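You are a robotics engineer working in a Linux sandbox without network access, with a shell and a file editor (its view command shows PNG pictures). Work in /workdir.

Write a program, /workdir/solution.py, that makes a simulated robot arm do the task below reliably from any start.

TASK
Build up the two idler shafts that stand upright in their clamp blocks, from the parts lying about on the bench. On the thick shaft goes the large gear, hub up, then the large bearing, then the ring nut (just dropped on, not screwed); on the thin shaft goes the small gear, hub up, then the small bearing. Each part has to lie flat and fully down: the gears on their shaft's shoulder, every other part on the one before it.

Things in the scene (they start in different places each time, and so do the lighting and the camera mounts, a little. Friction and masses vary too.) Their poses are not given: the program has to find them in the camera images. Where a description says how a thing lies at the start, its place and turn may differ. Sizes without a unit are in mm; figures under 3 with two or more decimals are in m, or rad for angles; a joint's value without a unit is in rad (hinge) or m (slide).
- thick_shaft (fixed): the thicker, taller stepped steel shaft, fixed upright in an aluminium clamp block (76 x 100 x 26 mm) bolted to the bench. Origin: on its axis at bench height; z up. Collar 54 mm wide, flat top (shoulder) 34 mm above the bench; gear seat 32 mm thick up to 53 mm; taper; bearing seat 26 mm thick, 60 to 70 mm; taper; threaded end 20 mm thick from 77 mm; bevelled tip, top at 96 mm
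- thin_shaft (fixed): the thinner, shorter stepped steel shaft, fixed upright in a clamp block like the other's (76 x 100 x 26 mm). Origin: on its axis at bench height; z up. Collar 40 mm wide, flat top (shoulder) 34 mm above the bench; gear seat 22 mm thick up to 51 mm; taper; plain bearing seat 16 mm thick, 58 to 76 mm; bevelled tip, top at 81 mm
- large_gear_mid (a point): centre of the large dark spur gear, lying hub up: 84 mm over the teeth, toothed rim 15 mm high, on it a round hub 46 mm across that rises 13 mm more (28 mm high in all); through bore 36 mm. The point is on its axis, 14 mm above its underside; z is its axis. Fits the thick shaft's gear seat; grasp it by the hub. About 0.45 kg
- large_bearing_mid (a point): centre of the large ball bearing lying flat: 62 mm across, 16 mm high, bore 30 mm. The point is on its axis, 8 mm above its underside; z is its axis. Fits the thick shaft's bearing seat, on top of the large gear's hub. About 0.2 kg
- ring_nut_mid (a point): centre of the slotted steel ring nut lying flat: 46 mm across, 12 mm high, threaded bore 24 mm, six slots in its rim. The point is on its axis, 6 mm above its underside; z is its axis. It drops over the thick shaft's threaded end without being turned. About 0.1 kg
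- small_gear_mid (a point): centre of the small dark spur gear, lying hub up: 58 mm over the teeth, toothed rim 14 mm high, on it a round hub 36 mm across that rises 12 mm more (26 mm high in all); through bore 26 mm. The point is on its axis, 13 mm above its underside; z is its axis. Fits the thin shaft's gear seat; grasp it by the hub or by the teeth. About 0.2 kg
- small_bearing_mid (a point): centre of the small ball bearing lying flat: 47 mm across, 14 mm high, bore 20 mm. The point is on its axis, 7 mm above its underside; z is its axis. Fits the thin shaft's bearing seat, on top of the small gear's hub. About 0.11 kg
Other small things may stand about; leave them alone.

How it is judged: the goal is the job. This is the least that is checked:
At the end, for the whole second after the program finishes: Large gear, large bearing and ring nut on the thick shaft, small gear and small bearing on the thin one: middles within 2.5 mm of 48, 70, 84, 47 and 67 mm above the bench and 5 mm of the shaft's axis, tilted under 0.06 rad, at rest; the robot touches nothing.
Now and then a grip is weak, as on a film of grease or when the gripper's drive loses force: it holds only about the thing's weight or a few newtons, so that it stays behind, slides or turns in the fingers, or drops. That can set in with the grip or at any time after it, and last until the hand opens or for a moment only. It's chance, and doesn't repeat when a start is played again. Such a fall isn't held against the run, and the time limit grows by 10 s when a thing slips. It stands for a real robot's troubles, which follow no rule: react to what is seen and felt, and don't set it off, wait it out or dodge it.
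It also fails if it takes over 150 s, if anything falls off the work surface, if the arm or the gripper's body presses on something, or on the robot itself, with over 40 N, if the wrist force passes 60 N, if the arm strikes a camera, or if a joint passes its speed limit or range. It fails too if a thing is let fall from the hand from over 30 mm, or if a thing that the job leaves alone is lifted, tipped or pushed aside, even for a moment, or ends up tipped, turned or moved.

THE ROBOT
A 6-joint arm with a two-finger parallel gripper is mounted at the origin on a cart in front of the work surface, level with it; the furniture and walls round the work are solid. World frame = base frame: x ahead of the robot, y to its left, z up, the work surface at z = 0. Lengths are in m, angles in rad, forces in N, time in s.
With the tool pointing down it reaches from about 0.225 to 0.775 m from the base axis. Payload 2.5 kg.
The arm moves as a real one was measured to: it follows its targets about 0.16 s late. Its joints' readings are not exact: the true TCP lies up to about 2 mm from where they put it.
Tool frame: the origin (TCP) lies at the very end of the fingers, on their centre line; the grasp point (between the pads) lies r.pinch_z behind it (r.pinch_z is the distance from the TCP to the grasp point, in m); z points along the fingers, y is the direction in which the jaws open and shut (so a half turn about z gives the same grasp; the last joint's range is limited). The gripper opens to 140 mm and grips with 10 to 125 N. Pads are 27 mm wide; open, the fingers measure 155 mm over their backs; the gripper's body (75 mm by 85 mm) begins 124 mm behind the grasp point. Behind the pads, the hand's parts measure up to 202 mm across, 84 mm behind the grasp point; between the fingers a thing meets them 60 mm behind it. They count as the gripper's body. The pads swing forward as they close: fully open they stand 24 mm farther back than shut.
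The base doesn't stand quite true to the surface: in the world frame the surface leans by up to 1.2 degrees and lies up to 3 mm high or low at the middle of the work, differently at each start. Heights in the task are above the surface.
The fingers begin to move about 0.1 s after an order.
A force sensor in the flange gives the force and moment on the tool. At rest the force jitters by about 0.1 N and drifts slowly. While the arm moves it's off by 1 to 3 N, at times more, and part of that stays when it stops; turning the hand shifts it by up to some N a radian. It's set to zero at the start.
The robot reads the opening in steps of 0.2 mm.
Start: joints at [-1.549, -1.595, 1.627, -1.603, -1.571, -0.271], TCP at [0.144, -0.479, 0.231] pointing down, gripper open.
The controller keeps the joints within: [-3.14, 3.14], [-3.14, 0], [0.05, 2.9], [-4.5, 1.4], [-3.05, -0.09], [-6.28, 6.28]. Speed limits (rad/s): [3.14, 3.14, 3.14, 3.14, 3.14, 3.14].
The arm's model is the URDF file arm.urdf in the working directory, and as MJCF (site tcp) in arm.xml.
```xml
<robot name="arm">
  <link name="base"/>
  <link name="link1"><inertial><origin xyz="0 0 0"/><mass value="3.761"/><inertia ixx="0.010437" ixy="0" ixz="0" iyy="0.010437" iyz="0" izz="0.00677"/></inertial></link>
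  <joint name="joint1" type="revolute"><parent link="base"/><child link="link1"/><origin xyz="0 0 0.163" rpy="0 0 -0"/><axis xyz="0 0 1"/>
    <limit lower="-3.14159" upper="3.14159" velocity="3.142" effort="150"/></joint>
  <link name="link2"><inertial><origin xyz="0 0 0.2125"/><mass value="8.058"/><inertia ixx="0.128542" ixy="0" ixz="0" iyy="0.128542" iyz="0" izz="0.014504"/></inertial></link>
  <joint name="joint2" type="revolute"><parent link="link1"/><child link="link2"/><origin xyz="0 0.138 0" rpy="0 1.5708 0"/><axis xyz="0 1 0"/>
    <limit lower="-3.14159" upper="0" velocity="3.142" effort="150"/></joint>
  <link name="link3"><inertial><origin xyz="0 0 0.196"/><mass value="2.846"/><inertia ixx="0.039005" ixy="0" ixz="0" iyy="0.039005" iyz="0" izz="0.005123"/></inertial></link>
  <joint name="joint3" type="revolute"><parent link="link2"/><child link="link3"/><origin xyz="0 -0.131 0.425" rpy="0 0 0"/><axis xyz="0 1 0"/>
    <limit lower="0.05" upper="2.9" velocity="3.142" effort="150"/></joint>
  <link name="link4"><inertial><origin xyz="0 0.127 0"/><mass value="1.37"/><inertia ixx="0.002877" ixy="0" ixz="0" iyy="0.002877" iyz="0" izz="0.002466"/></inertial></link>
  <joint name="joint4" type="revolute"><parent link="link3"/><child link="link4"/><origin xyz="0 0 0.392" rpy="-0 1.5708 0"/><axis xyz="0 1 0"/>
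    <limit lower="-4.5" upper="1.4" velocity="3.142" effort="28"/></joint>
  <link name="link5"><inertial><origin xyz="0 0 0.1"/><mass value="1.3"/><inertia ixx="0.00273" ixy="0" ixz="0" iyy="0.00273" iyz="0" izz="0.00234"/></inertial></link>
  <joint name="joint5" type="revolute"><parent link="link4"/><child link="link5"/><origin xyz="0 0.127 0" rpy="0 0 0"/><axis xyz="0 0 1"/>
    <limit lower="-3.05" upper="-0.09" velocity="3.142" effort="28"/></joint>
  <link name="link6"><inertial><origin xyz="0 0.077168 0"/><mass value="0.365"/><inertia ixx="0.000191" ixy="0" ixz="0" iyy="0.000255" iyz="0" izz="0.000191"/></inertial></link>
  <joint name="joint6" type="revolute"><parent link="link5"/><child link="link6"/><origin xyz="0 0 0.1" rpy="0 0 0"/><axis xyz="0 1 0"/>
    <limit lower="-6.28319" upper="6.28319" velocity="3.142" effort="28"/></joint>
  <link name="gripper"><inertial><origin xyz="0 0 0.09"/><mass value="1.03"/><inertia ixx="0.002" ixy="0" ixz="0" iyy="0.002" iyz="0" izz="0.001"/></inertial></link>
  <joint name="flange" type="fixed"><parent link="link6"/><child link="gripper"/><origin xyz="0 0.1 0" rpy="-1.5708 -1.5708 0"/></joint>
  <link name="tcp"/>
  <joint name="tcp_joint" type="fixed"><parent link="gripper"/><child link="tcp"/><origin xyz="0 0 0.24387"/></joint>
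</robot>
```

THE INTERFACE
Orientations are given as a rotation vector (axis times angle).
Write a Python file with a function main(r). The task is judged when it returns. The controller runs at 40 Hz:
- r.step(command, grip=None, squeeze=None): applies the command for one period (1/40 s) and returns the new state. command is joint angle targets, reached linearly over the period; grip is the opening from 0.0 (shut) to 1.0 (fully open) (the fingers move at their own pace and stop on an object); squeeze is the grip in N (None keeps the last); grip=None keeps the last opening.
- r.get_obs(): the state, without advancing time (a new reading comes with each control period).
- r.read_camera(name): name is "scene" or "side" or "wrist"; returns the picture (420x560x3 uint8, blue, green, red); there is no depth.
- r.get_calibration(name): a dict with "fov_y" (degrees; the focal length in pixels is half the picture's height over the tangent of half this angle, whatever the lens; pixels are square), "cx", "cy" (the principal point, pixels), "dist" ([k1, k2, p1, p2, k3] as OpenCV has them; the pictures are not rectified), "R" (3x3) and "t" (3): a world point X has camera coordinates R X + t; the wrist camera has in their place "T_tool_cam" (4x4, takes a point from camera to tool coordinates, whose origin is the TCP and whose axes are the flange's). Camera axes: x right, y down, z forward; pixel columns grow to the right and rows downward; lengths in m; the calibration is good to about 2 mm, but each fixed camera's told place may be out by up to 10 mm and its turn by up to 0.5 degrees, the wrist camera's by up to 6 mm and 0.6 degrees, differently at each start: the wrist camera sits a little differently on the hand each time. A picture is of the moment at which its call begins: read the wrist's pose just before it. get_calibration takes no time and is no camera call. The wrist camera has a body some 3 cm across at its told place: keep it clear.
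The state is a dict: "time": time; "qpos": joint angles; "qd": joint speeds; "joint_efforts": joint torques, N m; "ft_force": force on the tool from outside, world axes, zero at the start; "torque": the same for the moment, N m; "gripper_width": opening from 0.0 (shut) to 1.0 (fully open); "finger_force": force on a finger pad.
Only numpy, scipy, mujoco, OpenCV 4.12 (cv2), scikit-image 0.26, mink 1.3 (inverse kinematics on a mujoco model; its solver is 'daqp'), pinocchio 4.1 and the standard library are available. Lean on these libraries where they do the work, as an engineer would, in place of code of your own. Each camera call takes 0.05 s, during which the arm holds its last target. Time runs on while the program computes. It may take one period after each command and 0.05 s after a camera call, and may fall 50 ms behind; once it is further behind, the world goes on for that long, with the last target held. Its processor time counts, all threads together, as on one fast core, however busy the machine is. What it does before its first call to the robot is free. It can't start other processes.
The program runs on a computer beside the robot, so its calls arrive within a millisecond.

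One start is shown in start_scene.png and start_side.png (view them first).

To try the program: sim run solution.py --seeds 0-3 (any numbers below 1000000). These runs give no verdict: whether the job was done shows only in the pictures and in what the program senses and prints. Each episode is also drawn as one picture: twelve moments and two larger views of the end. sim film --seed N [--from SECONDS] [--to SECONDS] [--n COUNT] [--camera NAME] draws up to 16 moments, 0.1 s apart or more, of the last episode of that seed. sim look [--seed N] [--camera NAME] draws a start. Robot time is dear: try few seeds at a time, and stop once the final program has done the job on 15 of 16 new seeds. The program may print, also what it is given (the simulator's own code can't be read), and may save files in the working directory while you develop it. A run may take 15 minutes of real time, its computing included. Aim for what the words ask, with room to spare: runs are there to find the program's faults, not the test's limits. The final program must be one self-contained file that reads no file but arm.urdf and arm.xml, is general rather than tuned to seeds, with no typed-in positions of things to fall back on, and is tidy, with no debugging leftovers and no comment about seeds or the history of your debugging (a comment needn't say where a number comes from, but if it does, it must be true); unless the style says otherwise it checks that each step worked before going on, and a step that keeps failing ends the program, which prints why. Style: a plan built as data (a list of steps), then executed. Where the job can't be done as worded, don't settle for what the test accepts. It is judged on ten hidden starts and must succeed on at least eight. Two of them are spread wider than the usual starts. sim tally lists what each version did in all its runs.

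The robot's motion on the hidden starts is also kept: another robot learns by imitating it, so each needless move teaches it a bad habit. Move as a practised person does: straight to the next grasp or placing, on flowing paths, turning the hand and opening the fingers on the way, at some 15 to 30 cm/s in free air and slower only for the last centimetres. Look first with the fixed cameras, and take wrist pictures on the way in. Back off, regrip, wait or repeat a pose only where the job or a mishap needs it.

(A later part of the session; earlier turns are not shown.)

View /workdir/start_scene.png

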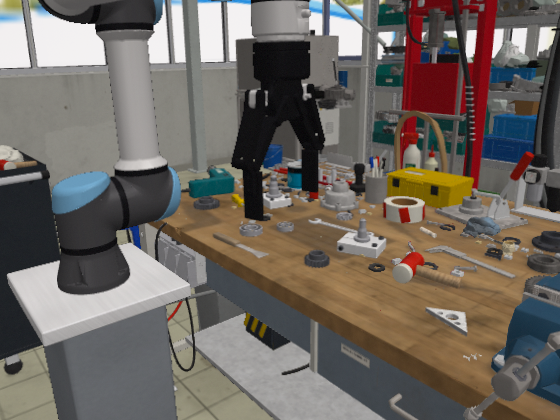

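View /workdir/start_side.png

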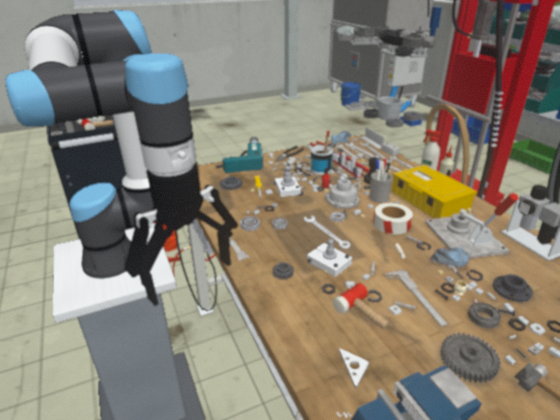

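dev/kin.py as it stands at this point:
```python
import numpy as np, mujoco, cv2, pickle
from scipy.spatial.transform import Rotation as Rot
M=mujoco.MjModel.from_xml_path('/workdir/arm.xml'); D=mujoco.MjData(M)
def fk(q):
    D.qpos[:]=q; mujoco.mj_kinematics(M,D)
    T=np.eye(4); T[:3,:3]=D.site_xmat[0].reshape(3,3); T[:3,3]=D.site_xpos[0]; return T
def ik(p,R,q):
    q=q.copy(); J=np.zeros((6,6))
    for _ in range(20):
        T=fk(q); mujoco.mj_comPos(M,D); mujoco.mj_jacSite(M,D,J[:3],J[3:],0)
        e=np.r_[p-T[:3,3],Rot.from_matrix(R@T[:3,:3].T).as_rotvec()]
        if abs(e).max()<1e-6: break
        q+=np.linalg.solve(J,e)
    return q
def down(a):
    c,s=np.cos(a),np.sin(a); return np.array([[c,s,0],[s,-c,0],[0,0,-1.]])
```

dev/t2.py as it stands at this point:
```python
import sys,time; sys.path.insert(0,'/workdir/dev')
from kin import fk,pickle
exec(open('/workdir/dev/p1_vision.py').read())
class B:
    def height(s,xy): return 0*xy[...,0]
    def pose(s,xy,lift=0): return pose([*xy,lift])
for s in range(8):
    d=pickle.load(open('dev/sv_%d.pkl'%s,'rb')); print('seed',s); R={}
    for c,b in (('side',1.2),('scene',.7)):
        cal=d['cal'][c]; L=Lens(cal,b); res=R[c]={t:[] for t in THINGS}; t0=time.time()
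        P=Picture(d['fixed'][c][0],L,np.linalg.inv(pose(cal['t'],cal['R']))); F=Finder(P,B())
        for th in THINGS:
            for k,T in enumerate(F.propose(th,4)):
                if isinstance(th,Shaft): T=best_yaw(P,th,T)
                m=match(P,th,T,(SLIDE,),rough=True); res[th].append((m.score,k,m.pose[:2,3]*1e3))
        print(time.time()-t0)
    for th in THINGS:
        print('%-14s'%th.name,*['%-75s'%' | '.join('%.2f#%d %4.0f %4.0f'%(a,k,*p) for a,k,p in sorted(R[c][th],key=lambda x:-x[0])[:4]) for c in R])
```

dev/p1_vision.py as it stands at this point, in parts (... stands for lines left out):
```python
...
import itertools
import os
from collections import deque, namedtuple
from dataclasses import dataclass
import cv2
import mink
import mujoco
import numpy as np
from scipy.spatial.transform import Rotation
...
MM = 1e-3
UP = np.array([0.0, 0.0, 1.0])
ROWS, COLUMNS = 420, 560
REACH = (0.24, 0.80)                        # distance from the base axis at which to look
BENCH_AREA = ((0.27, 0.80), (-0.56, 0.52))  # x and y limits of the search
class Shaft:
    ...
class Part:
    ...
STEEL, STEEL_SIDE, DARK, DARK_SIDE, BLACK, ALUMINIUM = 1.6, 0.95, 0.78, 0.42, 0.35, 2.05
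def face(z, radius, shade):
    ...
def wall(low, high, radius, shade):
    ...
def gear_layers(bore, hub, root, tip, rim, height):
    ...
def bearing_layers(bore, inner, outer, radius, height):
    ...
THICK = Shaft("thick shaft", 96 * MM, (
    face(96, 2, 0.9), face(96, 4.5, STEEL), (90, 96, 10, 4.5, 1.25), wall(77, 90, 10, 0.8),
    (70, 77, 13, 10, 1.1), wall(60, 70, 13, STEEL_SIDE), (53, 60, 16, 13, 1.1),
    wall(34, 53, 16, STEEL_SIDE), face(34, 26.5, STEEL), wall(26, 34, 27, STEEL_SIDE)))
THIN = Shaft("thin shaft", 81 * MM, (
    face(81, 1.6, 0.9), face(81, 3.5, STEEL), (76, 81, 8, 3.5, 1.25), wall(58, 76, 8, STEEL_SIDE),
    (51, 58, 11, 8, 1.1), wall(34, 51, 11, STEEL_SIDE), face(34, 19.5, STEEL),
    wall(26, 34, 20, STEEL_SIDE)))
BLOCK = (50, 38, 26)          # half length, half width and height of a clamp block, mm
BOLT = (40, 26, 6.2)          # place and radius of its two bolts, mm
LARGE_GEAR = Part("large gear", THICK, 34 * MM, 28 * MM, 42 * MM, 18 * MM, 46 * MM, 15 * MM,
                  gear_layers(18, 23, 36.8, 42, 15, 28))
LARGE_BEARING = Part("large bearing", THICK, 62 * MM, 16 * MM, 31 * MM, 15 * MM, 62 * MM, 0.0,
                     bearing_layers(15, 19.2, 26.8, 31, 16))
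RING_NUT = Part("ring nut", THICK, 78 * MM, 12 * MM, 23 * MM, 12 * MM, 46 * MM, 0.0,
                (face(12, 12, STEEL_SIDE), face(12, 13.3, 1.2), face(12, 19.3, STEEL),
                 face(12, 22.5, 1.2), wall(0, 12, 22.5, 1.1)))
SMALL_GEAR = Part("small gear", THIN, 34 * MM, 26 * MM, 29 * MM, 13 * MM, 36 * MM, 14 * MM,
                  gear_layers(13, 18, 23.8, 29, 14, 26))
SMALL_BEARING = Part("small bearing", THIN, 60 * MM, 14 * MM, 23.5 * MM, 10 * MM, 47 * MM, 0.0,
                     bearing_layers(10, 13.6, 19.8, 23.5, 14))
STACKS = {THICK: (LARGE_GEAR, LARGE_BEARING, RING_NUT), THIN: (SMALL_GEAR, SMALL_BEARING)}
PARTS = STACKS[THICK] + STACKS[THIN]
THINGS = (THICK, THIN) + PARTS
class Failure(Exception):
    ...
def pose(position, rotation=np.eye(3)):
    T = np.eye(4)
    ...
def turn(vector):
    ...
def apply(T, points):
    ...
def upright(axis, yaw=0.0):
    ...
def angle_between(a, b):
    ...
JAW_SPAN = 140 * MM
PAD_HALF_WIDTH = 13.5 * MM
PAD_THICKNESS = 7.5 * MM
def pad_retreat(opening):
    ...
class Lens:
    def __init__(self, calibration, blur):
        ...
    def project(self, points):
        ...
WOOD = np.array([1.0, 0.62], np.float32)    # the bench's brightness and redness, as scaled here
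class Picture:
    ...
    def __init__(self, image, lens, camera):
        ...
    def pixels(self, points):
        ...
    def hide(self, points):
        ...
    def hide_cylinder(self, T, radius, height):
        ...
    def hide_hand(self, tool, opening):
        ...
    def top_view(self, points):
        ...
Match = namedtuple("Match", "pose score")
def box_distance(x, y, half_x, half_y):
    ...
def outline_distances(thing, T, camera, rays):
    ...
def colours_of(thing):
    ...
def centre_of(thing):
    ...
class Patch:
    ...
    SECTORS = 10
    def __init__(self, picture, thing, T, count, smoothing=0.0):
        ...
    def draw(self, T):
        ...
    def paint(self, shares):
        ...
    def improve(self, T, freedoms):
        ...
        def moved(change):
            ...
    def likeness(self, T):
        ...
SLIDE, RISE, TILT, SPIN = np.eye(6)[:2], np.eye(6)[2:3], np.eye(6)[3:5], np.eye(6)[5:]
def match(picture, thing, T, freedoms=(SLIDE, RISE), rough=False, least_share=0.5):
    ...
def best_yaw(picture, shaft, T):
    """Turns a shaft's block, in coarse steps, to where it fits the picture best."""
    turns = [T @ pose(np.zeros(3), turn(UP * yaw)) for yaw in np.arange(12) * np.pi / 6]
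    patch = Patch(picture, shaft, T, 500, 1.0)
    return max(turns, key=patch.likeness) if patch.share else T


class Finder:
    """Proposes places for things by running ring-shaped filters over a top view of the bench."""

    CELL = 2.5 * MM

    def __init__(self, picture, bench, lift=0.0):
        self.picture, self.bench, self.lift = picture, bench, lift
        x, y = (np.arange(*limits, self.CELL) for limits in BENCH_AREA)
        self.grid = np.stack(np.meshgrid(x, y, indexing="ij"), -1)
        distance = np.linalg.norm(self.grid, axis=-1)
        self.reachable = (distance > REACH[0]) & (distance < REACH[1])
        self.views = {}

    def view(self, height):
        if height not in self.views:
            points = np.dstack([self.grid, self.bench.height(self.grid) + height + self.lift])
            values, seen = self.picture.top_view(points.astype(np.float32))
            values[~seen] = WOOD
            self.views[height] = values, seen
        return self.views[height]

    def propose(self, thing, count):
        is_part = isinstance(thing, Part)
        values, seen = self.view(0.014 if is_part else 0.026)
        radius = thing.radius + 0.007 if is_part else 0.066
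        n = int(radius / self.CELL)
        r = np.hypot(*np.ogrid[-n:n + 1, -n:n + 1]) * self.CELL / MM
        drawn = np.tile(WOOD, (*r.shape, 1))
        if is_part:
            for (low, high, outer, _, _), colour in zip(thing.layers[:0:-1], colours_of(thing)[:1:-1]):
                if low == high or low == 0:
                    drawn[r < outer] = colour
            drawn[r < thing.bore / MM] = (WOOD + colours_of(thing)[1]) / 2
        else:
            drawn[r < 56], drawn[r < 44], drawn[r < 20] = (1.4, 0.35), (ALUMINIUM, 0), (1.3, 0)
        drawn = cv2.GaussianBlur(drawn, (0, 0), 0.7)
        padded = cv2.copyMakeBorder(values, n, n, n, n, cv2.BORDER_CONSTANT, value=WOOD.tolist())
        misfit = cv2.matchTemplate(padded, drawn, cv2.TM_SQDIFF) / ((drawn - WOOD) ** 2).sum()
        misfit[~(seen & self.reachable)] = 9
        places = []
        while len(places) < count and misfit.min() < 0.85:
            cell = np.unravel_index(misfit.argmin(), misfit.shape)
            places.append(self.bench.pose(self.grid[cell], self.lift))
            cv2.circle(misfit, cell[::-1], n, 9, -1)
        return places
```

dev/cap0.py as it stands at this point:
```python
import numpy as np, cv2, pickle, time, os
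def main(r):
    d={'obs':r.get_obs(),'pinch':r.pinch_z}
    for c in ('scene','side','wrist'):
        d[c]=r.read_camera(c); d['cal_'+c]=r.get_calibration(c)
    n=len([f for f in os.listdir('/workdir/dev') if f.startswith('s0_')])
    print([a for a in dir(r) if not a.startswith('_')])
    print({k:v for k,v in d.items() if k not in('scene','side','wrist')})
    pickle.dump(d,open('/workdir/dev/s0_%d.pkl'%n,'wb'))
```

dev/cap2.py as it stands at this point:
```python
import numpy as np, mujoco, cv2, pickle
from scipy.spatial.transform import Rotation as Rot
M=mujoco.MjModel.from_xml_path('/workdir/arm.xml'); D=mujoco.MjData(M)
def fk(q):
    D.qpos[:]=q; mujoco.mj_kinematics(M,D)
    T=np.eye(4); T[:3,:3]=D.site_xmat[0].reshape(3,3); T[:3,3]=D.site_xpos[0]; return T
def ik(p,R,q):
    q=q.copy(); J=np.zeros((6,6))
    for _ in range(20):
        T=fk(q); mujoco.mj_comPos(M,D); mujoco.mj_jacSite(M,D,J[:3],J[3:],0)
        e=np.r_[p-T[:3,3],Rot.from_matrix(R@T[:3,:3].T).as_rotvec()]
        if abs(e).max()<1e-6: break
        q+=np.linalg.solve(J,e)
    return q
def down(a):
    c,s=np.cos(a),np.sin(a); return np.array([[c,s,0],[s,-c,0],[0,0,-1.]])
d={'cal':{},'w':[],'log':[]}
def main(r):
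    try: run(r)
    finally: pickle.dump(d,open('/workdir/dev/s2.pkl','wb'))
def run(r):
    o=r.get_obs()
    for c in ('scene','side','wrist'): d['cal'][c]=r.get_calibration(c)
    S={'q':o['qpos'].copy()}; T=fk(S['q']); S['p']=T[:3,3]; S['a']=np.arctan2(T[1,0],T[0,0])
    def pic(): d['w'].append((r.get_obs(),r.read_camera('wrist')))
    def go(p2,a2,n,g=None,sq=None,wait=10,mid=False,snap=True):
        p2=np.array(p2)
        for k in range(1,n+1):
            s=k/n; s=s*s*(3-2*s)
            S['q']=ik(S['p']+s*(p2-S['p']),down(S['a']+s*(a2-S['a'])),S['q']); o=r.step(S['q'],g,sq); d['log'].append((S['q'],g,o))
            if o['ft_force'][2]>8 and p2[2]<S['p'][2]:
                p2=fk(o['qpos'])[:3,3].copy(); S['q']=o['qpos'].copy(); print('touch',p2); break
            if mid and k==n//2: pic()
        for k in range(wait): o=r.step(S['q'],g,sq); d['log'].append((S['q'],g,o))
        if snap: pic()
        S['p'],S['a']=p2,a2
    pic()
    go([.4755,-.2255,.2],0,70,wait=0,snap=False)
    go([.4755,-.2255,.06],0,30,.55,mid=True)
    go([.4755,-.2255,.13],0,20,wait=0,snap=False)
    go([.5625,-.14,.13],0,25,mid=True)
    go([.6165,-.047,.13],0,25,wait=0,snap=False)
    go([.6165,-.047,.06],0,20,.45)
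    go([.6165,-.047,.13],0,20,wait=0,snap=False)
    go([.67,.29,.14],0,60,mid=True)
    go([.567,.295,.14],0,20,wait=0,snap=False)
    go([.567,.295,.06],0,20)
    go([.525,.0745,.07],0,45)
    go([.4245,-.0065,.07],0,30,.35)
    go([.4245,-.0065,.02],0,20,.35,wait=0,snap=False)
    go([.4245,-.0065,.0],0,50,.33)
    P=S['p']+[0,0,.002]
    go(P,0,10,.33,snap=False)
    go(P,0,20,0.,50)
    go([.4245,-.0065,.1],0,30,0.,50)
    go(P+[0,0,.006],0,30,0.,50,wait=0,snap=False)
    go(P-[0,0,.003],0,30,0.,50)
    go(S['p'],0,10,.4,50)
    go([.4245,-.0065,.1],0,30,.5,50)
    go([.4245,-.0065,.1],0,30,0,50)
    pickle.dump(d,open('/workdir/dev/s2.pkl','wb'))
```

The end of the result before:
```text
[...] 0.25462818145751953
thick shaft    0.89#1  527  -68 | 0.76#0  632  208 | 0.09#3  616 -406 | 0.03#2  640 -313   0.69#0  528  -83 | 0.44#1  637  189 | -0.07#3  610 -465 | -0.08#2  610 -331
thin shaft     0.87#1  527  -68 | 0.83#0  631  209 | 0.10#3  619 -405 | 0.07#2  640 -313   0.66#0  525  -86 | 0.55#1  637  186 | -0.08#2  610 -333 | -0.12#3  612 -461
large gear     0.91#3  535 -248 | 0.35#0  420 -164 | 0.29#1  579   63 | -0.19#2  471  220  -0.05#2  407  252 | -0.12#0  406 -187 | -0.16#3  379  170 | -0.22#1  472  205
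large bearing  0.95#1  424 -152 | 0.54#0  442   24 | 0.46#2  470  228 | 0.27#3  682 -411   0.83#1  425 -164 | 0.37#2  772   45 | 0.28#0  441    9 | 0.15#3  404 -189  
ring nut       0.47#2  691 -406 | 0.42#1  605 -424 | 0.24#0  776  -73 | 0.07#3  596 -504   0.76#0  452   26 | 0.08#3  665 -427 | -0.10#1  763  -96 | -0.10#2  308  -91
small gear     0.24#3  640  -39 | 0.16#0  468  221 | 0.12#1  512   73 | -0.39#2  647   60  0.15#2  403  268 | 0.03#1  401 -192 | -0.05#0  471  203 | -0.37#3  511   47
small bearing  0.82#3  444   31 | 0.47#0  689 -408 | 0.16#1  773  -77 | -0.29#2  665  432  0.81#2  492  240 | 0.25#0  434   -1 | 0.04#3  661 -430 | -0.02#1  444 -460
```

```bash
cd /workdir; python3 - <<'E'
s=open('dev/p1_vision.py').read()
i=s.index('class Finder:')
s=s[:i]+'''class Finder:
    """Proposes places for things by sliding their drawings over a top view of the bench."""

    CELL = 3 * MM

    def __init__(self, picture, bench, lift=0.0):
        self.picture, self.bench, self.lift = picture, bench, lift
        x, y = (np.arange(*limits, self.CELL) for limits in BENCH_AREA)
        self.grid = np.stack(np.meshgrid(x, y, indexing="ij"), -1)
        distance = np.linalg.norm(self.grid, axis=-1)
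        self.reachable = (distance > REACH[0]) & (distance < REACH[1])
        self.views = {}

    def on_plane(self, xy, height):
        return np.dstack([xy, self.bench.height(xy) + self.lift + height]).astype(np.float32)

    def template(self, thing, xy, height):
        """The top view of a thing that lies at xy; a block is averaged over its turns."""
        is_part = isinstance(thing, Part)
        n = int((thing.radius + 0.012 if is_part else 0.066) / self.CELL)
        offsets = np.stack(np.mgrid[-n:n + 1, -n:n + 1], -1) * self.CELL
        camera = self.picture.camera
        rays = ((self.on_plane(xy + offsets, height).reshape(-1, 3) - camera[:3, 3]) @ camera[:3, :3]).T
        colours = np.vstack([colours_of(thing), WOOD])
        drawn = []
        for yaw in [0.0] if is_part else np.arange(4) * np.pi / 4:
            T = self.bench.pose(xy, self.lift, yaw)
            covered = 0.5 - 0.5 * np.tanh(outline_distances(thing, T, camera, rays.astype(np.float32)) / 2.8)
            drawn.append(np.diff(covered, axis=0, prepend=0, append=1).T @ colours)
        return np.mean(drawn, axis=0).reshape(2 * n + 1, 2 * n + 1, 2).astype(np.float32), n

    def propose(self, thing, count):
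        height = 0.012 if isinstance(thing, Part) else 0.026
        if height not in self.views:
            values, seen = self.picture.top_view(self.on_plane(self.grid, height))
            values[~seen] = WOOD
            self.views[height] = values, seen & self.reachable
        values, seen = self.views[height]
        if not seen.any():
            return []
        drawn, n = self.template(thing, self.grid[seen].mean(0), height)
        padded = cv2.copyMakeBorder(values, n, n, n, n, cv2.BORDER_CONSTANT, value=WOOD.tolist())
        misfit = cv2.matchTemplate(padded, drawn, cv2.TM_SQDIFF) / ((drawn - WOOD) ** 2).sum()
        misfit[~seen] = 9
        places = []
        while len(places) < count and misfit.min() < 0.85:
            cell = np.unravel_index(misfit.argmin(), misfit.shape)
            places.append(self.bench.pose(self.grid[cell], self.lift))
            cv2.circle(misfit, cell[::-1], n, 9, -1)
        return places
'''
open('dev/p1_vision.py','w').write(s)
E
sed -i 's/def pose(s,xy,lift=0): return pose(\[\*xy,lift\])/def pose(s,xy,lift=0,yaw=0): return pose([*xy,lift],turn(UP*yaw))/' dev/t1.py dev/t2.py
OMP_NUM_THREADS=1 python3 dev/t2.py
```

```text
seed 0
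0.22842645645141602
0.2423393726348877
thick shaft    0.87#1  652  274 | 0.84#0  559 -135 | 0.27#2  767   13 | 0.14#3  713  362   0.68#0  588 -114 | 0.20#1  761   -2 | 0.17#2  632  -66 | -0.03#3  491 -223 
thin shaft     0.90#0  559 -135 | 0.86#1  651  274 | 0.43#3  672  320 | 0.31#2  770    9   0.84#0  585 -120 | 0.15#1  630  -71 | 0.12#2  760   -1 | -0.14#3  491 -227 
large gear     0.94#0  524   79 | 0.38#1  391  198 | 0.36#2  480 -223 | 0.25#3  763  -22   0.81#0  555  104 | 0.70#2  549  100 | 0.46#1  458   27 | 0.22#3  582  145  
large bearing  0.89#0  474 -226 | 0.35#3  614  -46 | 0.28#1  569  319 | 0.23#2  765   53   0.82#0  495 -215 | 0.40#3  785   -5 | 0.40#1  767   37 | 0.06#2  559 -163  
ring nut       0.87#0  563  300 | 0.52#3  614  -47 | 0.52#2  393 -126 | 0.47#1  687 -416   0.62#3  477 -348 | 0.53#2  490 -211 | 0.34#0  783   63 | 0.12#1  674  -21  
small gear     0.94#0  424   -3 | 0.71#1  527   82 | 0.45#2  399  228 | 0.01#3  567  310   0.84#0  450   19 | 0.67#2  560   93 | 0.58#3  459   32 | 0.34#1  581  141  
small bearing  0.87#0  563  298 | 0.48#1  613  -49 | 0.48#3  685 -418 | 0.32#2  790 -176   0.65#1  489 -211 | 0.62#3  466 -357 | 0.35#0  777   57 | 0.14#2  673  -26  
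seed 1
0.22666478157043457
0.25170254707336426
thick shaft    0.89#0  679 -205 | 0.75#1  689  149 | 0.36#3  768  -14 | 0.27#2  316  476   0.79#0  682 -193 | 0.43#2  691  166 | 0.13#1  741  -23 | 0.08#3  763  -90  
thin shaft     0.87#0  679 -205 | 0.78#1  688  149 | 0.38#3  771  -16 | 0.30#2  313  469   0.76#0  681 -193 | 0.56#1  690  164 | 0.14#2  747  -26 | 0.02#3  763  -95  
large gear     0.95#0  379 -405 | 0.40#1  535   90 | 0.21#3  526  -62 | 0.13#2  589  -27   0.95#0  383 -397 | 0.25#3  557  228 | 0.24#1  582  265 | -0.16#2  306  477 
large bearing  0.72#0  540  106 | 0.64#1  595  -16 | 0.24#2  763   30 | 0.18#3  341  490   0.54#1  598    3 | 0.47#3  751   19 | 0.39#0  762   35 | 0.32#2  769  -33  
ring nut       0.91#0  599   -5 | 0.91#1  546 -209 | 0.26#3  564  151 | 0.21#2  350  488   0.88#0  606   14 | 0.86#1  550 -196 | 0.39#3  774  -30 | 0.34#2  774 -108  
small gear     0.47#0  370 -399 | 0.44#1  355  121 | 0.34#3  593  -20 | 0.26#2  346  416   0.61#0  388 -408 | 0.21#3  551  222 | -0.01#1  351  482 | -0.25#2  297  501
small bearing  0.91#0  598   -7 | 0.75#1  545 -212 | 0.29#2  562  146 | 0.20#3  348  487   0.89#0  605   13 | 0.68#2  546 -201 | 0.35#3  782   66 | 0.34#1  770 -111  
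seed 2
0.24648594856262207
0.24957537651062012
thick shaft    0.83#1  685  246 | 0.83#0  559 -308 | 0.24#2  768   24 | -0.11#3  666 -445  0.61#0  542 -316 | 0.53#2  685  249 | 0.29#3  654  190 | 0.20#1  740   -7  
thin shaft     0.89#0  559 -309 | 0.84#1  684  246 | 0.23#3  770   31 | -0.10#2  673 -434  0.60#0  540 -318 | 0.55#1  683  246 | 0.27#3  650  181 | 0.17#2  738   -5  
large gear     0.98#0  576  -64 | 0.36#3  382  207 | 0.08#2  785   41 | 0.02#1  525  348   0.96#0  566  -68 | 0.30#3  603  -38 | 0.27#1  538 -103 | 0.25#2  406  494  
large bearing  0.94#0  517  327 | 0.74#2  482  108 | 0.48#3  528 -196 | 0.31#1  775   61   0.66#2  506  315 | 0.45#3  661  234 | 0.34#1  771   57 | 0.28#0  522  342  
ring nut       0.90#1  532 -189 | 0.80#0  484  117 | 0.50#2  467 -114 | 0.20#3  781   86   0.88#1  517 -195 | 0.78#0  481  120 | 0.30#3  785   85 | 0.17#2  544  366  
small gear     0.97#0  337 -286 | 0.47#1  587  -43 | 0.42#2  385  235 | 0.27#3  661  107   0.97#0  321 -293 | 0.73#3  555  -64 | 0.71#2  570  -78 | 0.36#1  591  -41  
small bearing  0.86#0  483  114 | 0.81#3  520  331 | 0.73#1  530 -191 | 0.24#2  779   79   0.82#0  479  116 | 0.68#3  514 -199 | 0.32#1  780   78 | 0.18#2  534  354  
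seed 3
0.24389290809631348
0.25109219551086426
thick shaft    0.91#0  622 -169 | 0.82#1  674  161 | 0.17#2  761   -5 | -0.12#3  664 -451  0.77#0  610 -166 | 0.53#1  662  168 | 0.17#2  751  -21 | 0.10#3  664 -120  
thin shaft     0.89#0  673  160 | 0.87#1  622 -170 | 0.18#2  765   -1 | -0.12#3  665 -450  0.69#0  607 -167 | 0.67#1  661  167 | 0.32#2  772   31 | 0.10#3  659 -123  
large gear     0.68#0  477  -59 | 0.41#1  562   73 | 0.22#2  496  295 | 0.09#3  758  -24   0.56#0  469  275 | 0.52#1  464  -58 | 0.21#3  772   -5 | 0.18#2  539   68  
large bearing  0.84#0  561   66 | 0.46#1  551  148 | 0.39#3  462 -294 | 0.28#2  770   41   0.69#0  547   72 | 0.39#2  749   30 | 0.34#1  771   54 | 0.03#3  690  -90  
ring nut       0.85#0  556  160 | 0.80#1  464 -285 | 0.53#2  556 -400 | 0.25#3  782   60   0.70#0  449 -284 | 0.64#1  542  167 | 0.52#3  556   72 | 0.35#2  678 -419  
small gear     0.95#0  468  -65 | 0.48#3  466 -284 | 0.43#2  562   67 | 0.00#1  502  309   0.94#0  451  -65 | 0.45#3  461  271 | 0.34#2  538   62 | 0.29#1  472  274  
small bearing  0.90#1  464 -286 | 0.76#2  564   68 | 0.75#0  554  155 | 0.23#3  777   54   0.78#0  448 -285 | 0.61#2  553   69 | 0.54#1  539  163 | 0.30#3  783   82  
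seed 4
0.22359776496887207
0.22366738319396973
thick shaft    0.87#1  541 -184 | 0.86#0  598  115 | 0.42#2  771    3 | 0.29#3  367  493   0.73#0  543 -173 | 0.69#1  597  125 | 0.32#3  785   33 | 0.15#2  742  -19  
thin shaft     0.94#0  541 -185 | 0.85#1  598  115 | 0.38#2  772    3 | 0.27#3  365  497   0.85#0  542 -174 | 0.65#1  594  123 | 0.36#3  786   35 | 0.10#2  745  -16  
large gear     0.87#0  550  276 | 0.55#1  554  -38 | 0.32#2  337  404 | 0.27#3  421  216   0.39#0  549  -28 | 0.35#3  312  331 | 0.32#1  489  131 | 0.19#2  588  298  
large bearing  0.72#1  421  206 | 0.60#2  412 -196 | 0.58#0  648  -78 | 0.24#3  763   42   0.89#0  422  219 | 0.39#3  776  -21 | 0.36#2  643  -68 | 0.33#1  766   52  
ring nut       0.92#0  653  -70 | 0.84#1  410 -201 | 0.41#2  680 -169 | 0.14#3  791   90   0.78#0  413 -188 | 0.71#1  654  -59 | 0.71#3  427  226 | 0.25#2  780   86  
small gear     0.95#0  562  -21 | 0.41#3  303 -125 | 0.35#2  348  405 | 0.25#1  561  302   0.90#0  563  -10 | 0.56#3  463   94 | 0.41#1  482  125 | 0.34#2  505  160  
small bearing  0.95#0  409 -202 | 0.84#1  651  -73 | 0.73#2  427  208 | 0.24#3  370  500   0.92#0  412 -189 | 0.75#2  428  217 | 0.62#1  653  -60 | 0.27#3  777   79  
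seed 5
0.21106719970703125
0.23131394386291504
thick shaft    0.90#1  641 -258 | 0.85#0  636  140 | 0.27#3  670  207 | 0.27#2  763   19   0.78#0  625 -271 | 0.61#1  630  127 | 0.33#3  774   28 | 0.16#2  725  -27  
thin shaft     0.91#0  637  140 | 0.85#1  641 -258 | 0.44#2  776   21 | 0.27#3  671  204   0.76#0  624 -270 | 0.75#1  625  121 | 0.32#3  784   28 | 0.18#2  752  -13  
large gear     0.94#0  677  -99 | 0.76#1  496  250 | 0.36#3  523  -43 | -0.11#2  515  311  0.83#0  663 -114 | 0.58#1  490  233 | 0.29#3  406  481 | 0.25#2  695  -77  
large bearing  0.94#0  398 -213 | 0.54#3  510 -180 | 0.31#1  767   56 | 0.17#2  694  271   0.89#0  389 -224 | 0.70#2  386  258 | 0.32#1  761   43 | 0.24#3  777  -22  
ring nut       0.88#0  513 -172 | 0.65#3  401 -208 | 0.48#1  693 -411 | 0.18#2  780   88   0.86#0  502 -186 | 0.80#1  382  264 | 0.59#2  396 -216 | 0.13#3  770   65  
small gear     0.97#0  492  242 | 0.80#1  497  257 | 0.68#2  687 -102 | 0.34#3  299  -61   0.96#0  485  221 | 0.64#2  665 -124 | 0.53#3  499  245 | 0.35#1  691  -85  
small bearing  0.73#1  512 -175 | 0.66#0  402 -212 | 0.24#2  687  267 | 0.16#3  772   76   0.85#0  382  262 | 0.69#1  498 -190 | 0.59#2  392 -223 | 0.27#3  768   62  
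seed 6
0.21260714530944824
0.2263035774230957
thick shaft    0.84#1  696  249 | 0.77#0  610 -177 | 0.31#3  634   -5 | 0.26#2  770   19   0.65#0  616 -163 | 0.60#1  702  274 | 0.15#2  758   14 | -0.01#3  674 -111 
thin shaft     0.94#0  610 -177 | 0.76#1  694  247 | 0.15#2  764   18 | -0.15#3  680 -427  0.87#0  617 -164 | 0.61#1  699  270 | 0.07#2  767   19 | 0.02#3  669 -118  
large gear     0.93#0  452   23 | 0.71#1  470  263 | 0.34#2  532  118 | 0.11#3  787   35   0.72#0  458   42 | 0.67#1  480  295 | 0.34#2  513  168 | 0.26#3  477   99  
large bearing  0.90#0  639    6 | 0.57#3  421 -167 | 0.54#2  534  129 | 0.38#1  770   42   0.87#0  646   26 | 0.65#3  633   11 | 0.40#1  777   63 | 0.34#2  782   30  
ring nut       0.96#0  424 -159 | 0.77#1  537  140 | 0.53#3  570 -378 | 0.48#2  598  221   0.94#0  430 -145 | 0.65#3  476 -372 | 0.65#1  654   37 | 0.31#2  775   75  
small gear     0.95#0  472  263 | 0.64#1  456   28 | 0.32#2  377  504 | 0.19#3  663   98   0.96#0  477  288 | 0.83#3  469  276 | 0.57#2  462   28 | 0.26#1  502  326  
small bearing  0.87#0  423 -162 | 0.76#1  535  137 | 0.74#2  642   10 | 0.26#3  779   71   0.81#0  427 -149 | 0.69#1  645   33 | 0.66#3  467 -380 | 0.34#2  775   74  
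seed 7
0.2165384292602539
0.22408223152160645
thick shaft    0.89#1  526  -68 | 0.76#0  632  208 | 0.37#2  773   32 | 0.06#3  636 -406   0.76#0  528  -82 | 0.46#2  641  195 | 0.34#3  787   38 | 0.19#1  745  -21  
thin shaft     0.87#0  632  210 | 0.87#1  527  -68 | 0.44#2  779   26 | 0.07#3  647 -311   0.66#0  526  -85 | 0.59#1  642  197 | 0.34#3  788   36 | 0.17#2  745  -16  
large gear     0.91#0  535 -248 | 0.41#3  407  295 | 0.33#1  588   90 | -0.08#2  558 -190  0.90#0  533 -262 | 0.42#1  609   72 | 0.30#2  421  487 | 0.12#3  653  101  
large bearing  0.95#0  424 -152 | 0.69#1  482  251 | 0.59#3  450   47 | 0.31#2  766   63   0.84#0  425 -164 | 0.54#2  499  244 | 0.40#3  772  -18 | 0.39#1  768   40  
ring nut       0.85#0  445   34 | 0.65#3  451   49 | 0.53#2  642 -249 | 0.52#1  695 -404   0.78#1  493  242 | 0.75#0  452   26 | 0.52#3  420 -157 | 0.33#2  776   60  
small gear     0.67#0  585   73 | 0.57#2  540 -244 | 0.47#1  412  317 | 0.46#3  478  245   0.70#2  522 -260 | 0.59#0  595   66 | 0.58#3  599   70 | 0.44#1  551 -245  
small bearing  0.93#1  478  244 | 0.82#0  445   32 | 0.76#3  448   41 | 0.73#2  425 -151   0.81#1  492  240 | 0.67#0  454   27 | 0.65#3  419 -161 | 0.34#2  776   59
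```

```bash
cd /workdir; cat > dev/t3.py <<'E'
import sys,time; sys.path.insert(0,'/workdir/dev')
from kin import fk,pickle,M,D
exec(open('/workdir/dev/p1_vision.py').read())
from scipy.optimize import least_squares
np.set_printoptions(precision=2,suppress=True,linewidth=200)
def fingertip(picture, tool, side, opening):
    corner = np.array([PAD_HALF_WIDTH, side * opening / 2, -pad_retreat(opening)])
    def pixels(offsets): return picture.pixels(apply(tool, corner + np.array(offsets) * (1, side, 1)))
    grey = np.ascontiguousarray(picture.values[..., 0])
    outline = pixels(list(itertools.product((0, -2 * PAD_HALF_WIDTH), (0, PAD_THICKNESS), (0, -0.06))))
    u, v = np.round(outline[0]).astype(int)
    drawn = np.ones((ROWS, COLUMNS), np.float32)
    cv2.fillConvexPoly(drawn, cv2.convexHull(np.round(outline).astype(np.int32)), 0)
    fit = cv2.matchTemplate(np.minimum(grey[v - 28:v + 64, u - 32:u + 33], 0.7), drawn[v - 8:v + 44, u - 12:u + 13], cv2.TM_CCOEFF_NORMED)
    _, quality, _, place = cv2.minMaxLoc(fit)
    shift = np.array(place, float) - 20
    across = np.arange(-4, 4.1, 0.5)
    front = pixels([(0, y, 0) for y in np.linspace(1.5, 5.5, 7) * MM])
    inner = pixels([(x, 0, 0) for x in np.linspace(-3, -22, 15) * MM])
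    for edge, outward in ((inner, np.array([-side, 0])), (front, np.array([0, -1]))) * 2:
        where = (edge + shift)[:, None] + across[:, None] * outward
        rise = np.maximum(np.diff(cv2.remap(grey, where.astype(np.float32), None, cv2.INTER_LINEAR)), 0) ** 2
        shift += outward * np.median(rise @ (across[1:] - 0.25) / (rise.sum(1) + 1e-9))
    return corner, outline[0] + shift, quality
d=pickle.load(open('dev/s2.pkl','rb')); cal=d['cal']['wrist']; L=Lens(cal,1.0); TC=cal['T_tool_cam']
def tips(im,w=.14):
    P=Picture(im,L,TC); return [fingertip(P,np.eye(4),s,w) for s in (1,-1)]
def solve(tp):
    f=lambda x: np.concatenate([L.project(apply(np.linalg.inv(pose(x)@TC),c))-u for c,u,q in tp])
    r=least_squares(f,np.zeros(3)); return np.r_[r.x*1e3,r.fun[1],tp[0][2],tp[1][2]]
if __name__=='__main__':
    X=np.array([solve(tips(cv2.imread('dev/lw_%d.png'%s))) for s in range(20,60)]); print(X); print(X.mean(0),X.std(0))
    for o,im in d['w']: print('%.1f'%(o['gripper_width']*140),solve(tips(im,o['gripper_width']*.14)))
    for s in range(8):
        e=pickle.load(open('dev/sv_%d.pkl'%s,'rb')); print(s,np.array([solve(tips(im))[:3] for o,im in e['w']]).ravel())
E
python3 dev/t3.py
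```

```text
[[ 0.27 -0.54  4.37  0.27  0.95  0.96]
 [-1.93 -1.16  3.99 -0.48  0.95  0.94]
 [ 1.67 -1.47  0.31  0.43  0.94  0.94]
 [ 1.95 -1.34  7.12 -0.82  0.97  0.95]
 [-4.83  4.24  0.45  0.44  0.95  0.92]
 [ 2.11  3.7   2.76  0.5   0.94  0.94]
 [ 4.71  1.17  3.8  -0.75  0.96  0.95]
 [-0.61 -4.59  0.31  0.    0.95  0.94]
 [-3.42  1.84  0.24 -0.44  0.95  0.94]
 [ 3.17 -0.93  5.08  0.84  0.96  0.95]
 [ 2.34 -0.18 -0.22  0.82  0.95  0.93]
 [-2.89 -5.32  3.2  -1.27  0.96  0.94]
 [-0.57  0.67  4.93 -0.92  0.96  0.95]
 [-5.51 -0.27  1.71 -1.06  0.96  0.95]
 [ 3.53  1.34  3.01 -0.21  0.95  0.94]
 [ 3.31 -1.36 -1.66  1.01  0.95  0.94]
 [-1.36 -2.59 -0.52  0.39  0.95  0.92]
 [ 0.72  0.7  -1.35 -0.33  0.95  0.94]
 [ 2.93 -1.46  3.53 -0.14  0.95  0.94]
 [-2.16 -2.93  2.46  0.53  0.95  0.96]
 [ 0.93  3.7  -2.01  0.24  0.94  0.93]
 [-2.66 -0.74  6.86 -0.33  0.96  0.95]
 [ 0.11  1.74  2.37  0.15  0.96  0.95]
 [-4.59 -0.68  3.76 -0.8   0.96  0.95]
 [ 1.24  3.09  6.3  -0.13  0.96  0.95]
 [ 2.87 -0.54  0.75 -0.54  0.95  0.94]
 [-4.28  0.22  2.61  0.38  0.96  0.95]
 [-2.37 -0.41 -1.25 -0.47  0.95  0.95]
 [-5.78  3.05  0.52 -0.04  0.95  0.94]
 [-2.49 -2.41  3.02  0.44  0.96  0.96]
 [-0.41 -2.65  3.06 -0.52  0.96  0.94]
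 [-2.3   1.78 -2.26  0.18  0.94  0.95]
 [ 3.93  0.24 -2.15 -0.26  0.94  0.95]
 [-1.92  0.75 -0.52 -0.27  0.95  0.94]
 [-0.89  2.78 -1.48 -0.31  0.95  0.94]
 [-2.97  0.65  6.36 -0.05  0.97  0.93]
 [-4.23 -2.33  0.04 -0.54  0.95  0.95]
 [-2.78  0.11  6.72 -0.56  0.97  0.97]
 [-2.95  1.33  2.47  0.41  0.96  0.94]
 [-2.17  1.37  1.52  0.02  0.96  0.95]]
[-0.76  0.01  2.01 -0.11  0.95  0.94] [2.82 2.15 2.68 0.54 0.01 0.01]
140.0 [ 3.25 -1.68  3.8   0.56  0.96  0.95]
77.5 [ 3.16 -1.72  4.88  0.43  0.95  0.96]
76.9 [ 3.22 -1.71  4.9   0.34  0.96  0.97]
76.9 [ 3.19 -1.71  4.91  0.37  0.96  0.97]
76.9 [ 3.23 -1.72  4.7   0.35  0.96  0.97]
62.9 [ 3.08 -1.72  5.03  0.37  0.94  0.97]
62.9 [ 3.01 -1.73  5.21  0.4   0.95  0.97]
62.9 [ 3.04 -1.74  5.24  0.32  0.93  0.96]
62.9 [ 3.02 -1.71  5.28  0.41  0.95  0.97]
62.9 [ 3.03 -1.71  5.11  0.39  0.93  0.94]
49.0 [ 2.92 -1.71  5.95  0.19  0.95  0.95]
46.1 [ 2.39 -1.65  5.84 -0.51  0.92  0.93]
32.9 [ 0.2  -1.75 15.57  0.29  0.91  0.91]
32.9 [ 0.45 -1.72 14.78  0.22  0.9   0.91]
32.9 [ 0.39 -1.73 14.93  0.31  0.9   0.91]
55.9 [ 2.69 -1.71  6.37  0.26  0.91  0.92]
69.9 [ 3.15 -1.71  5.15  0.34  0.96  0.94]
0.0 [-8.24 -1.74 30.11 -1.21  0.76  0.71]
0 [ 3.33 -1.8   3.81  3.34 -1.77  3.79  3.34 -1.76  3.77  3.34 -1.75  3.78  3.32 -1.69  3.83  3.03 -1.71  3.9 ]
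1 [2.6  3.67 2.86 2.58 3.64 2.93 2.59 3.64 2.92 2.47 3.71 2.86 2.43 3.73 2.95 2.75 3.71 3.01]
2 [ 4.41 -1.71  1.28  4.43 -1.69  1.28  4.37 -1.7   1.34  4.27 -1.68  1.26  4.24 -1.67  1.29  4.17 -1.67  1.24]
3 [ 0.1  -0.35  4.7   0.08 -0.35  4.83  0.09 -0.36  4.78 -0.04 -0.34  4.81  0.01 -0.35  4.7  -0.07 -0.26  4.81]
4 [-1.29 -0.57 -2.36 -1.31 -0.54 -2.38 -1.29 -0.57 -2.39 -1.24 -0.46 -2.55 -1.24 -0.45 -2.48 -1.16 -0.45 -2.34]
5 [-4.23 -2.01 -0.01 -4.24 -2.01  0.04 -4.28 -2.    0.06 -4.43 -2.01 -0.07 -4.43 -1.97 -0.08 -4.22 -1.94  0.05]
6 [ 0.51 -2.14  6.54  0.5  -2.14  6.62  0.52 -2.15  6.56  0.5  -2.08  6.54  0.54 -2.06  6.53  0.46 -2.03  6.67]
7 [0.67 0.8  3.78 0.68 0.81 3.78 0.7  0.8  3.77 0.57 0.9  3.67 0.62 0.88 3.62 0.47 0.88 3.73]
```

```bash
cd /workdir; cat > dev/t4.py <<'E'
exec(open('/workdir/dev/t3.py').read().split("if __name__")[0].replace("side * opening / 2,","side * (opening / 2-.0004),"))
class B:
    def height(s,xy): return 0*xy[...,0]
    def pose(s,xy,lift=0,yaw=0): return pose([*xy,lift],turn(UP*yaw))
def ba(views,joint=1e-3,verbose=True):
    tp=tips(views[0][1]); x0=solve(tp)[:3]*1e-3; obs=[]
    for i,(o,im) in enumerate(views):
        tool=fk(o['qpos']); cam=tool@pose(x0)@TC; P=Picture(im,L,cam); P.hide_hand(tool,o['gripper_width']*.14); F=Finder(P,B()); got={}
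        for th in THINGS:
            for T in F.propose(th,1):
                if isinstance(th,Shaft): T=best_yaw(P,th,T)
                m=match(P,th,T,rough=True); m=match(P,th,m.pose,least_share=.7)
                if m.score>.8: got[th]=m
        if THICK in got and THIN in got and np.linalg.norm(got[THICK].pose[:3,3]-got[THIN].pose[:3,3])<.05: got.pop(min((THICK,THIN),key=lambda t:got[t].score))
        for th,m in got.items(): obs.append((i,th,o,apply(np.linalg.inv(cam)@m.pose,centre_of(th)),m))
    best={}
    for i,th,o,c,m in obs:
        if th not in best or m.score>best[th].score: best[th]=m
    obs=[a for a in obs if np.linalg.norm(a[4].pose[:2,3]-best[a[1]].pose[:2,3])<.03]
    ths=list(best)
    def pred(x):
        C=pose(x[:3],turn(x[3:6]))@pose(-TC[:3,3])@TC; C[:3,3]+=TC[:3,3]; out=[]
        for i,th,o,c,m in obs:
            xy=x[15+2*ths.index(th):][:2]; n=np.array([-x[7],-x[8],1]); p=np.r_[xy,x[6]+x[7:9]@(xy-[.5,0])]+n*centre_of(th)[2]
            e=apply(np.linalg.inv(fk(o['qpos']+x[9:15])@C),p); out.append(np.r_[(c[:2]/c[2]-e[:2]/e[2])*333,(c[2]/e[2]-1)*100])
        return np.array(out),np.concatenate([L.project(apply(np.linalg.inv(C),c))-u for c,u,q in tp])
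    def f(x):
        a,b=pred(x); return np.r_[(a/[.3,.3,1]).ravel(),b/.3,x[:3]/.003,x[3:6]/.005,x[9:15]/joint]
    r=least_squares(f,np.r_[x0,np.zeros(12),np.concatenate([best[t].pose[:2,3] for t in ths])],loss='soft_l1',x_scale=1e-3); x=r.x
    print('cam',x[:3]*1e3,np.degrees(x[3:6]),'plane',x[6:9]*1e3,'joint',x[9:15]*1e3,'rms',np.sqrt((pred(x)[0]**2).mean(0)))
    if verbose:
        for (i,th,o,c,m),e in zip(obs,pred(x)[0]): print(i,'%-14s'%th.name,'%.2f'%m.score,e,'d=%.0f'%(c[2]*1e3),'qd %.2f'%np.linalg.norm(o['qd']))
        print({t.name:x[15+2*k:][:2]*1e3 for k,t in enumerate(ths)})
    return [(th,e) for (i,th,o,c,m),e in zip(obs,pred(x)[0])]
ba(d['w'][:12]); ba(d['w'][:12],1e-6,False); A=[]
for s in range(8): A+=ba(pickle.load(open('dev/sv_%d.pkl'%s,'rb'))['w'],verbose=s==1)
for t in THINGS: e=np.array([e for th,e in A if th is t]); print(t.name,e.mean(0),e.std(0))
E
OMP_NUM_THREADS=1 python3 dev/t4.py
```

```text
cam [ 2.28 -3.13  4.82] [-0.32  0.15 -0.19] plane [ -0.25 -12.3   11.58] joint [-0.    0.09  0.37  0.31 -0.23 -1.32] rms [0.11 0.25 1.16]
1 thin shaft     0.96 [0.02 0.07 1.12] d=349 qd 0.75
1 large bearing  0.90 [ 0.02  0.09 -0.33] d=381 qd 0.75
1 small gear     0.93 [ 0.11  0.07 -1.59] d=375 qd 0.75
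2 thin shaft     0.95 [0.05 0.01 1.35] d=244 qd 0.04
2 large bearing  0.90 [ 0.04 -0.04 -0.4 ] d=277 qd 0.04
3 thin shaft     0.95 [0.02 0.   1.16] d=315 qd 0.62
3 large bearing  0.91 [-0.07 -0.02 -0.36] d=348 qd 0.62
3 ring nut       0.89 [ 0.06 -0.08 -0.96] d=318 qd 0.62
4 thin shaft     0.96 [-0.12 -0.13  0.91] d=331 qd 0.04
4 ring nut       0.87 [-0.03 -0.12 -1.12] d=333 qd 0.04
5 ring nut       0.88 [-0.12  0.   -1.47] d=277 qd 0.03
6 large gear     0.83 [ 0.    0.   -0.82] d=359 qd 0.82
6 ring nut       0.91 [-0.14  0.01 -1.58] d=352 qd 0.82
7 thick shaft    0.96 [ 0.01 -0.04  0.35] d=339 qd 0.03
7 small bearing  0.89 [-0.15 -0.2  -0.84] d=373 qd 0.03
8 thick shaft    0.93 [-0.01  0.02  0.96] d=241 qd 0.04
8 small bearing  0.87 [ 0.1   0.14 -0.87] d=274 qd 0.04
9 ring nut       0.89 [ 0.25  0.21 -0.9 ] d=270 qd 0.03
10 small gear     0.85 [-0.28  0.87 -2.22] d=271 qd 0.04
11 small gear     0.84 [ 0.11 -0.57 -1.73] d=219 qd 0.02
{'thin shaft': array([ 565.08, -133.  ]), 'large bearing': array([ 480.21, -223.14]), 'small gear': array([427.94,  -5.56]), 'ring nut': array([619.66, -45.31]), 'large gear': array([527.32,  76.3 ]), 'thick shaft': array([654.62, 268.93]), 'small bearing': array([566.47, 291.64])}
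cam [ 2.28 -3.19  4.83] [-0.31  0.14 -0.27] plane [ -0.15 -11.9   11.88] joint [ 0.  0.  0.  0. -0. -0.] rms [0.12 0.24 1.18]
cam [ 2.77 -3.5   4.86] [-0.43  0.04 -0.1 ] plane [-0.35 -8.66  9.97] joint [-0.    0.14  0.3   0.28 -0.92 -1.02] rms [0.07 0.1  1.04]
cam [2.15 3.01 3.89] [-0.15  0.03 -0.08] plane [ -3.24 -19.95  -2.87] joint [ 0.    0.16  0.03 -0.01 -0.47 -0.72] rms [0.06 0.08 1.15]
0 large gear     0.92 [ 0.01 -0.12 -0.09] d=431 qd 0.70
1 large gear     0.90 [-0.05 -0.01 -1.25] d=456 qd 0.01
1 ring nut       0.93 [ 0.02 -0.09  0.22] d=467 qd 0.01
1 small bearing  0.89 [-0.02 -0.13  1.19] d=482 qd 0.01
2 large gear     0.92 [-0.04  0.11 -0.63] d=461 qd 0.75
2 large bearing  0.88 [ 0.03 -0.03  0.42] d=485 qd 0.75
2 ring nut       0.93 [-0.1   0.14  0.24] d=462 qd 0.75
2 small bearing  0.90 [0.01 0.12 0.52] d=467 qd 0.75
3 large bearing  0.92 [ 0.02 -0.05 -0.09] d=466 qd 0.02
3 ring nut       0.93 [ 0.04 -0.03  0.62] d=471 qd 0.02
3 small gear     0.96 [ 0.09 -0.1  -0.29] d=493 qd 0.02
3 small bearing  0.91 [-0.03  0.02 -0.29] d=454 qd 0.02
4 large bearing  0.92 [-0.04 -0.01 -0.1 ] d=464 qd 1.06
4 ring nut       0.92 [0.04 0.01 0.79] d=474 qd 1.06
4 small gear     0.95 [ 0.   -0.05 -1.78] d=482 qd 1.06
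4 small bearing  0.91 [-0.09  0.03 -0.42] d=454 qd 1.06
5 large bearing  0.89 [-0.04  0.07 -0.57] d=466 qd 0.02
5 small gear     0.91 [-0.12  0.14 -4.05] d=468 qd 0.02
5 small bearing  0.88 [ 0.14 -0.02  0.29] d=465 qd 0.02
{'large gear': array([ 374.1 , -400.08]), 'ring nut': array([ 545.5 , -198.36]), 'small bearing': array([600.16,   8.91]), 'large bearing': array([539.51, 120.94]), 'small gear': array([353.52, 321.71])}
cam [ 4.75 -1.4   2.67] [ 0.24 -0.22 -0.53] plane [-3.18 -4.39 10.84] joint [-0.    0.25  0.35  0.3  -0.55 -0.65] rms [0.53 0.19 0.82]
cam [-0.21 -1.43  5.82] [-0.22 -0.02 -0.24] plane [-5.74 14.36  3.55] joint [ 0.    0.03  0.09  0.06 -0.86 -0.98] rms [0.09 0.08 0.67]
cam [-1.41 -0.9  -1.14] [-0.1  -0.05  0.04] plane [ -0.22 -15.42  -7.65] joint [-0.    0.05 -0.12 -0.19 -0.46 -0.81] rms [0.04 0.08 0.86]
cam [-3.95 -2.5   1.29] [ 0.01 -0.17 -0.55] plane [ -4.76 -13.46  15.96] joint [-0.    0.18  0.29  0.26 -0.58 -0.76] rms [0.12 0.07 0.79]
cam [-0.08 -2.63  7.55] [-0.1   0.07 -0.13] plane [ -0.74 -17.06   2.05] joint [-0.    0.02 -0.15 -0.22 -0.64 -1.19] rms [0.06 0.1  0.87]
cam [0.01 1.25 4.76] [0.11 0.09 0.02] plane [-2.08  2.48 12.46] joint [ 0.    0.   -0.16 -0.28 -0.08 -0.74] rms [0.08 0.09 0.8 ]
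thick shaft [ 0.   -0.01  0.56] [0.02 0.07 0.22]
thin shaft [0.   0.01 0.97] [0.05 0.09 0.13]
large gear [-0.05  0.01 -0.05] [0.27 0.14 0.75]
large bearing [-0.01  0.   -0.14] [0.15 0.08 0.33]
ring nut [-0.01 -0.01  0.02] [0.23 0.12 0.56]
small gear [-0.03  0.   -1.05] [0.18 0.11 1.1 ]
small bearing [-0.01 -0.01 -0.23] [0.19 0.08 0.75]
```

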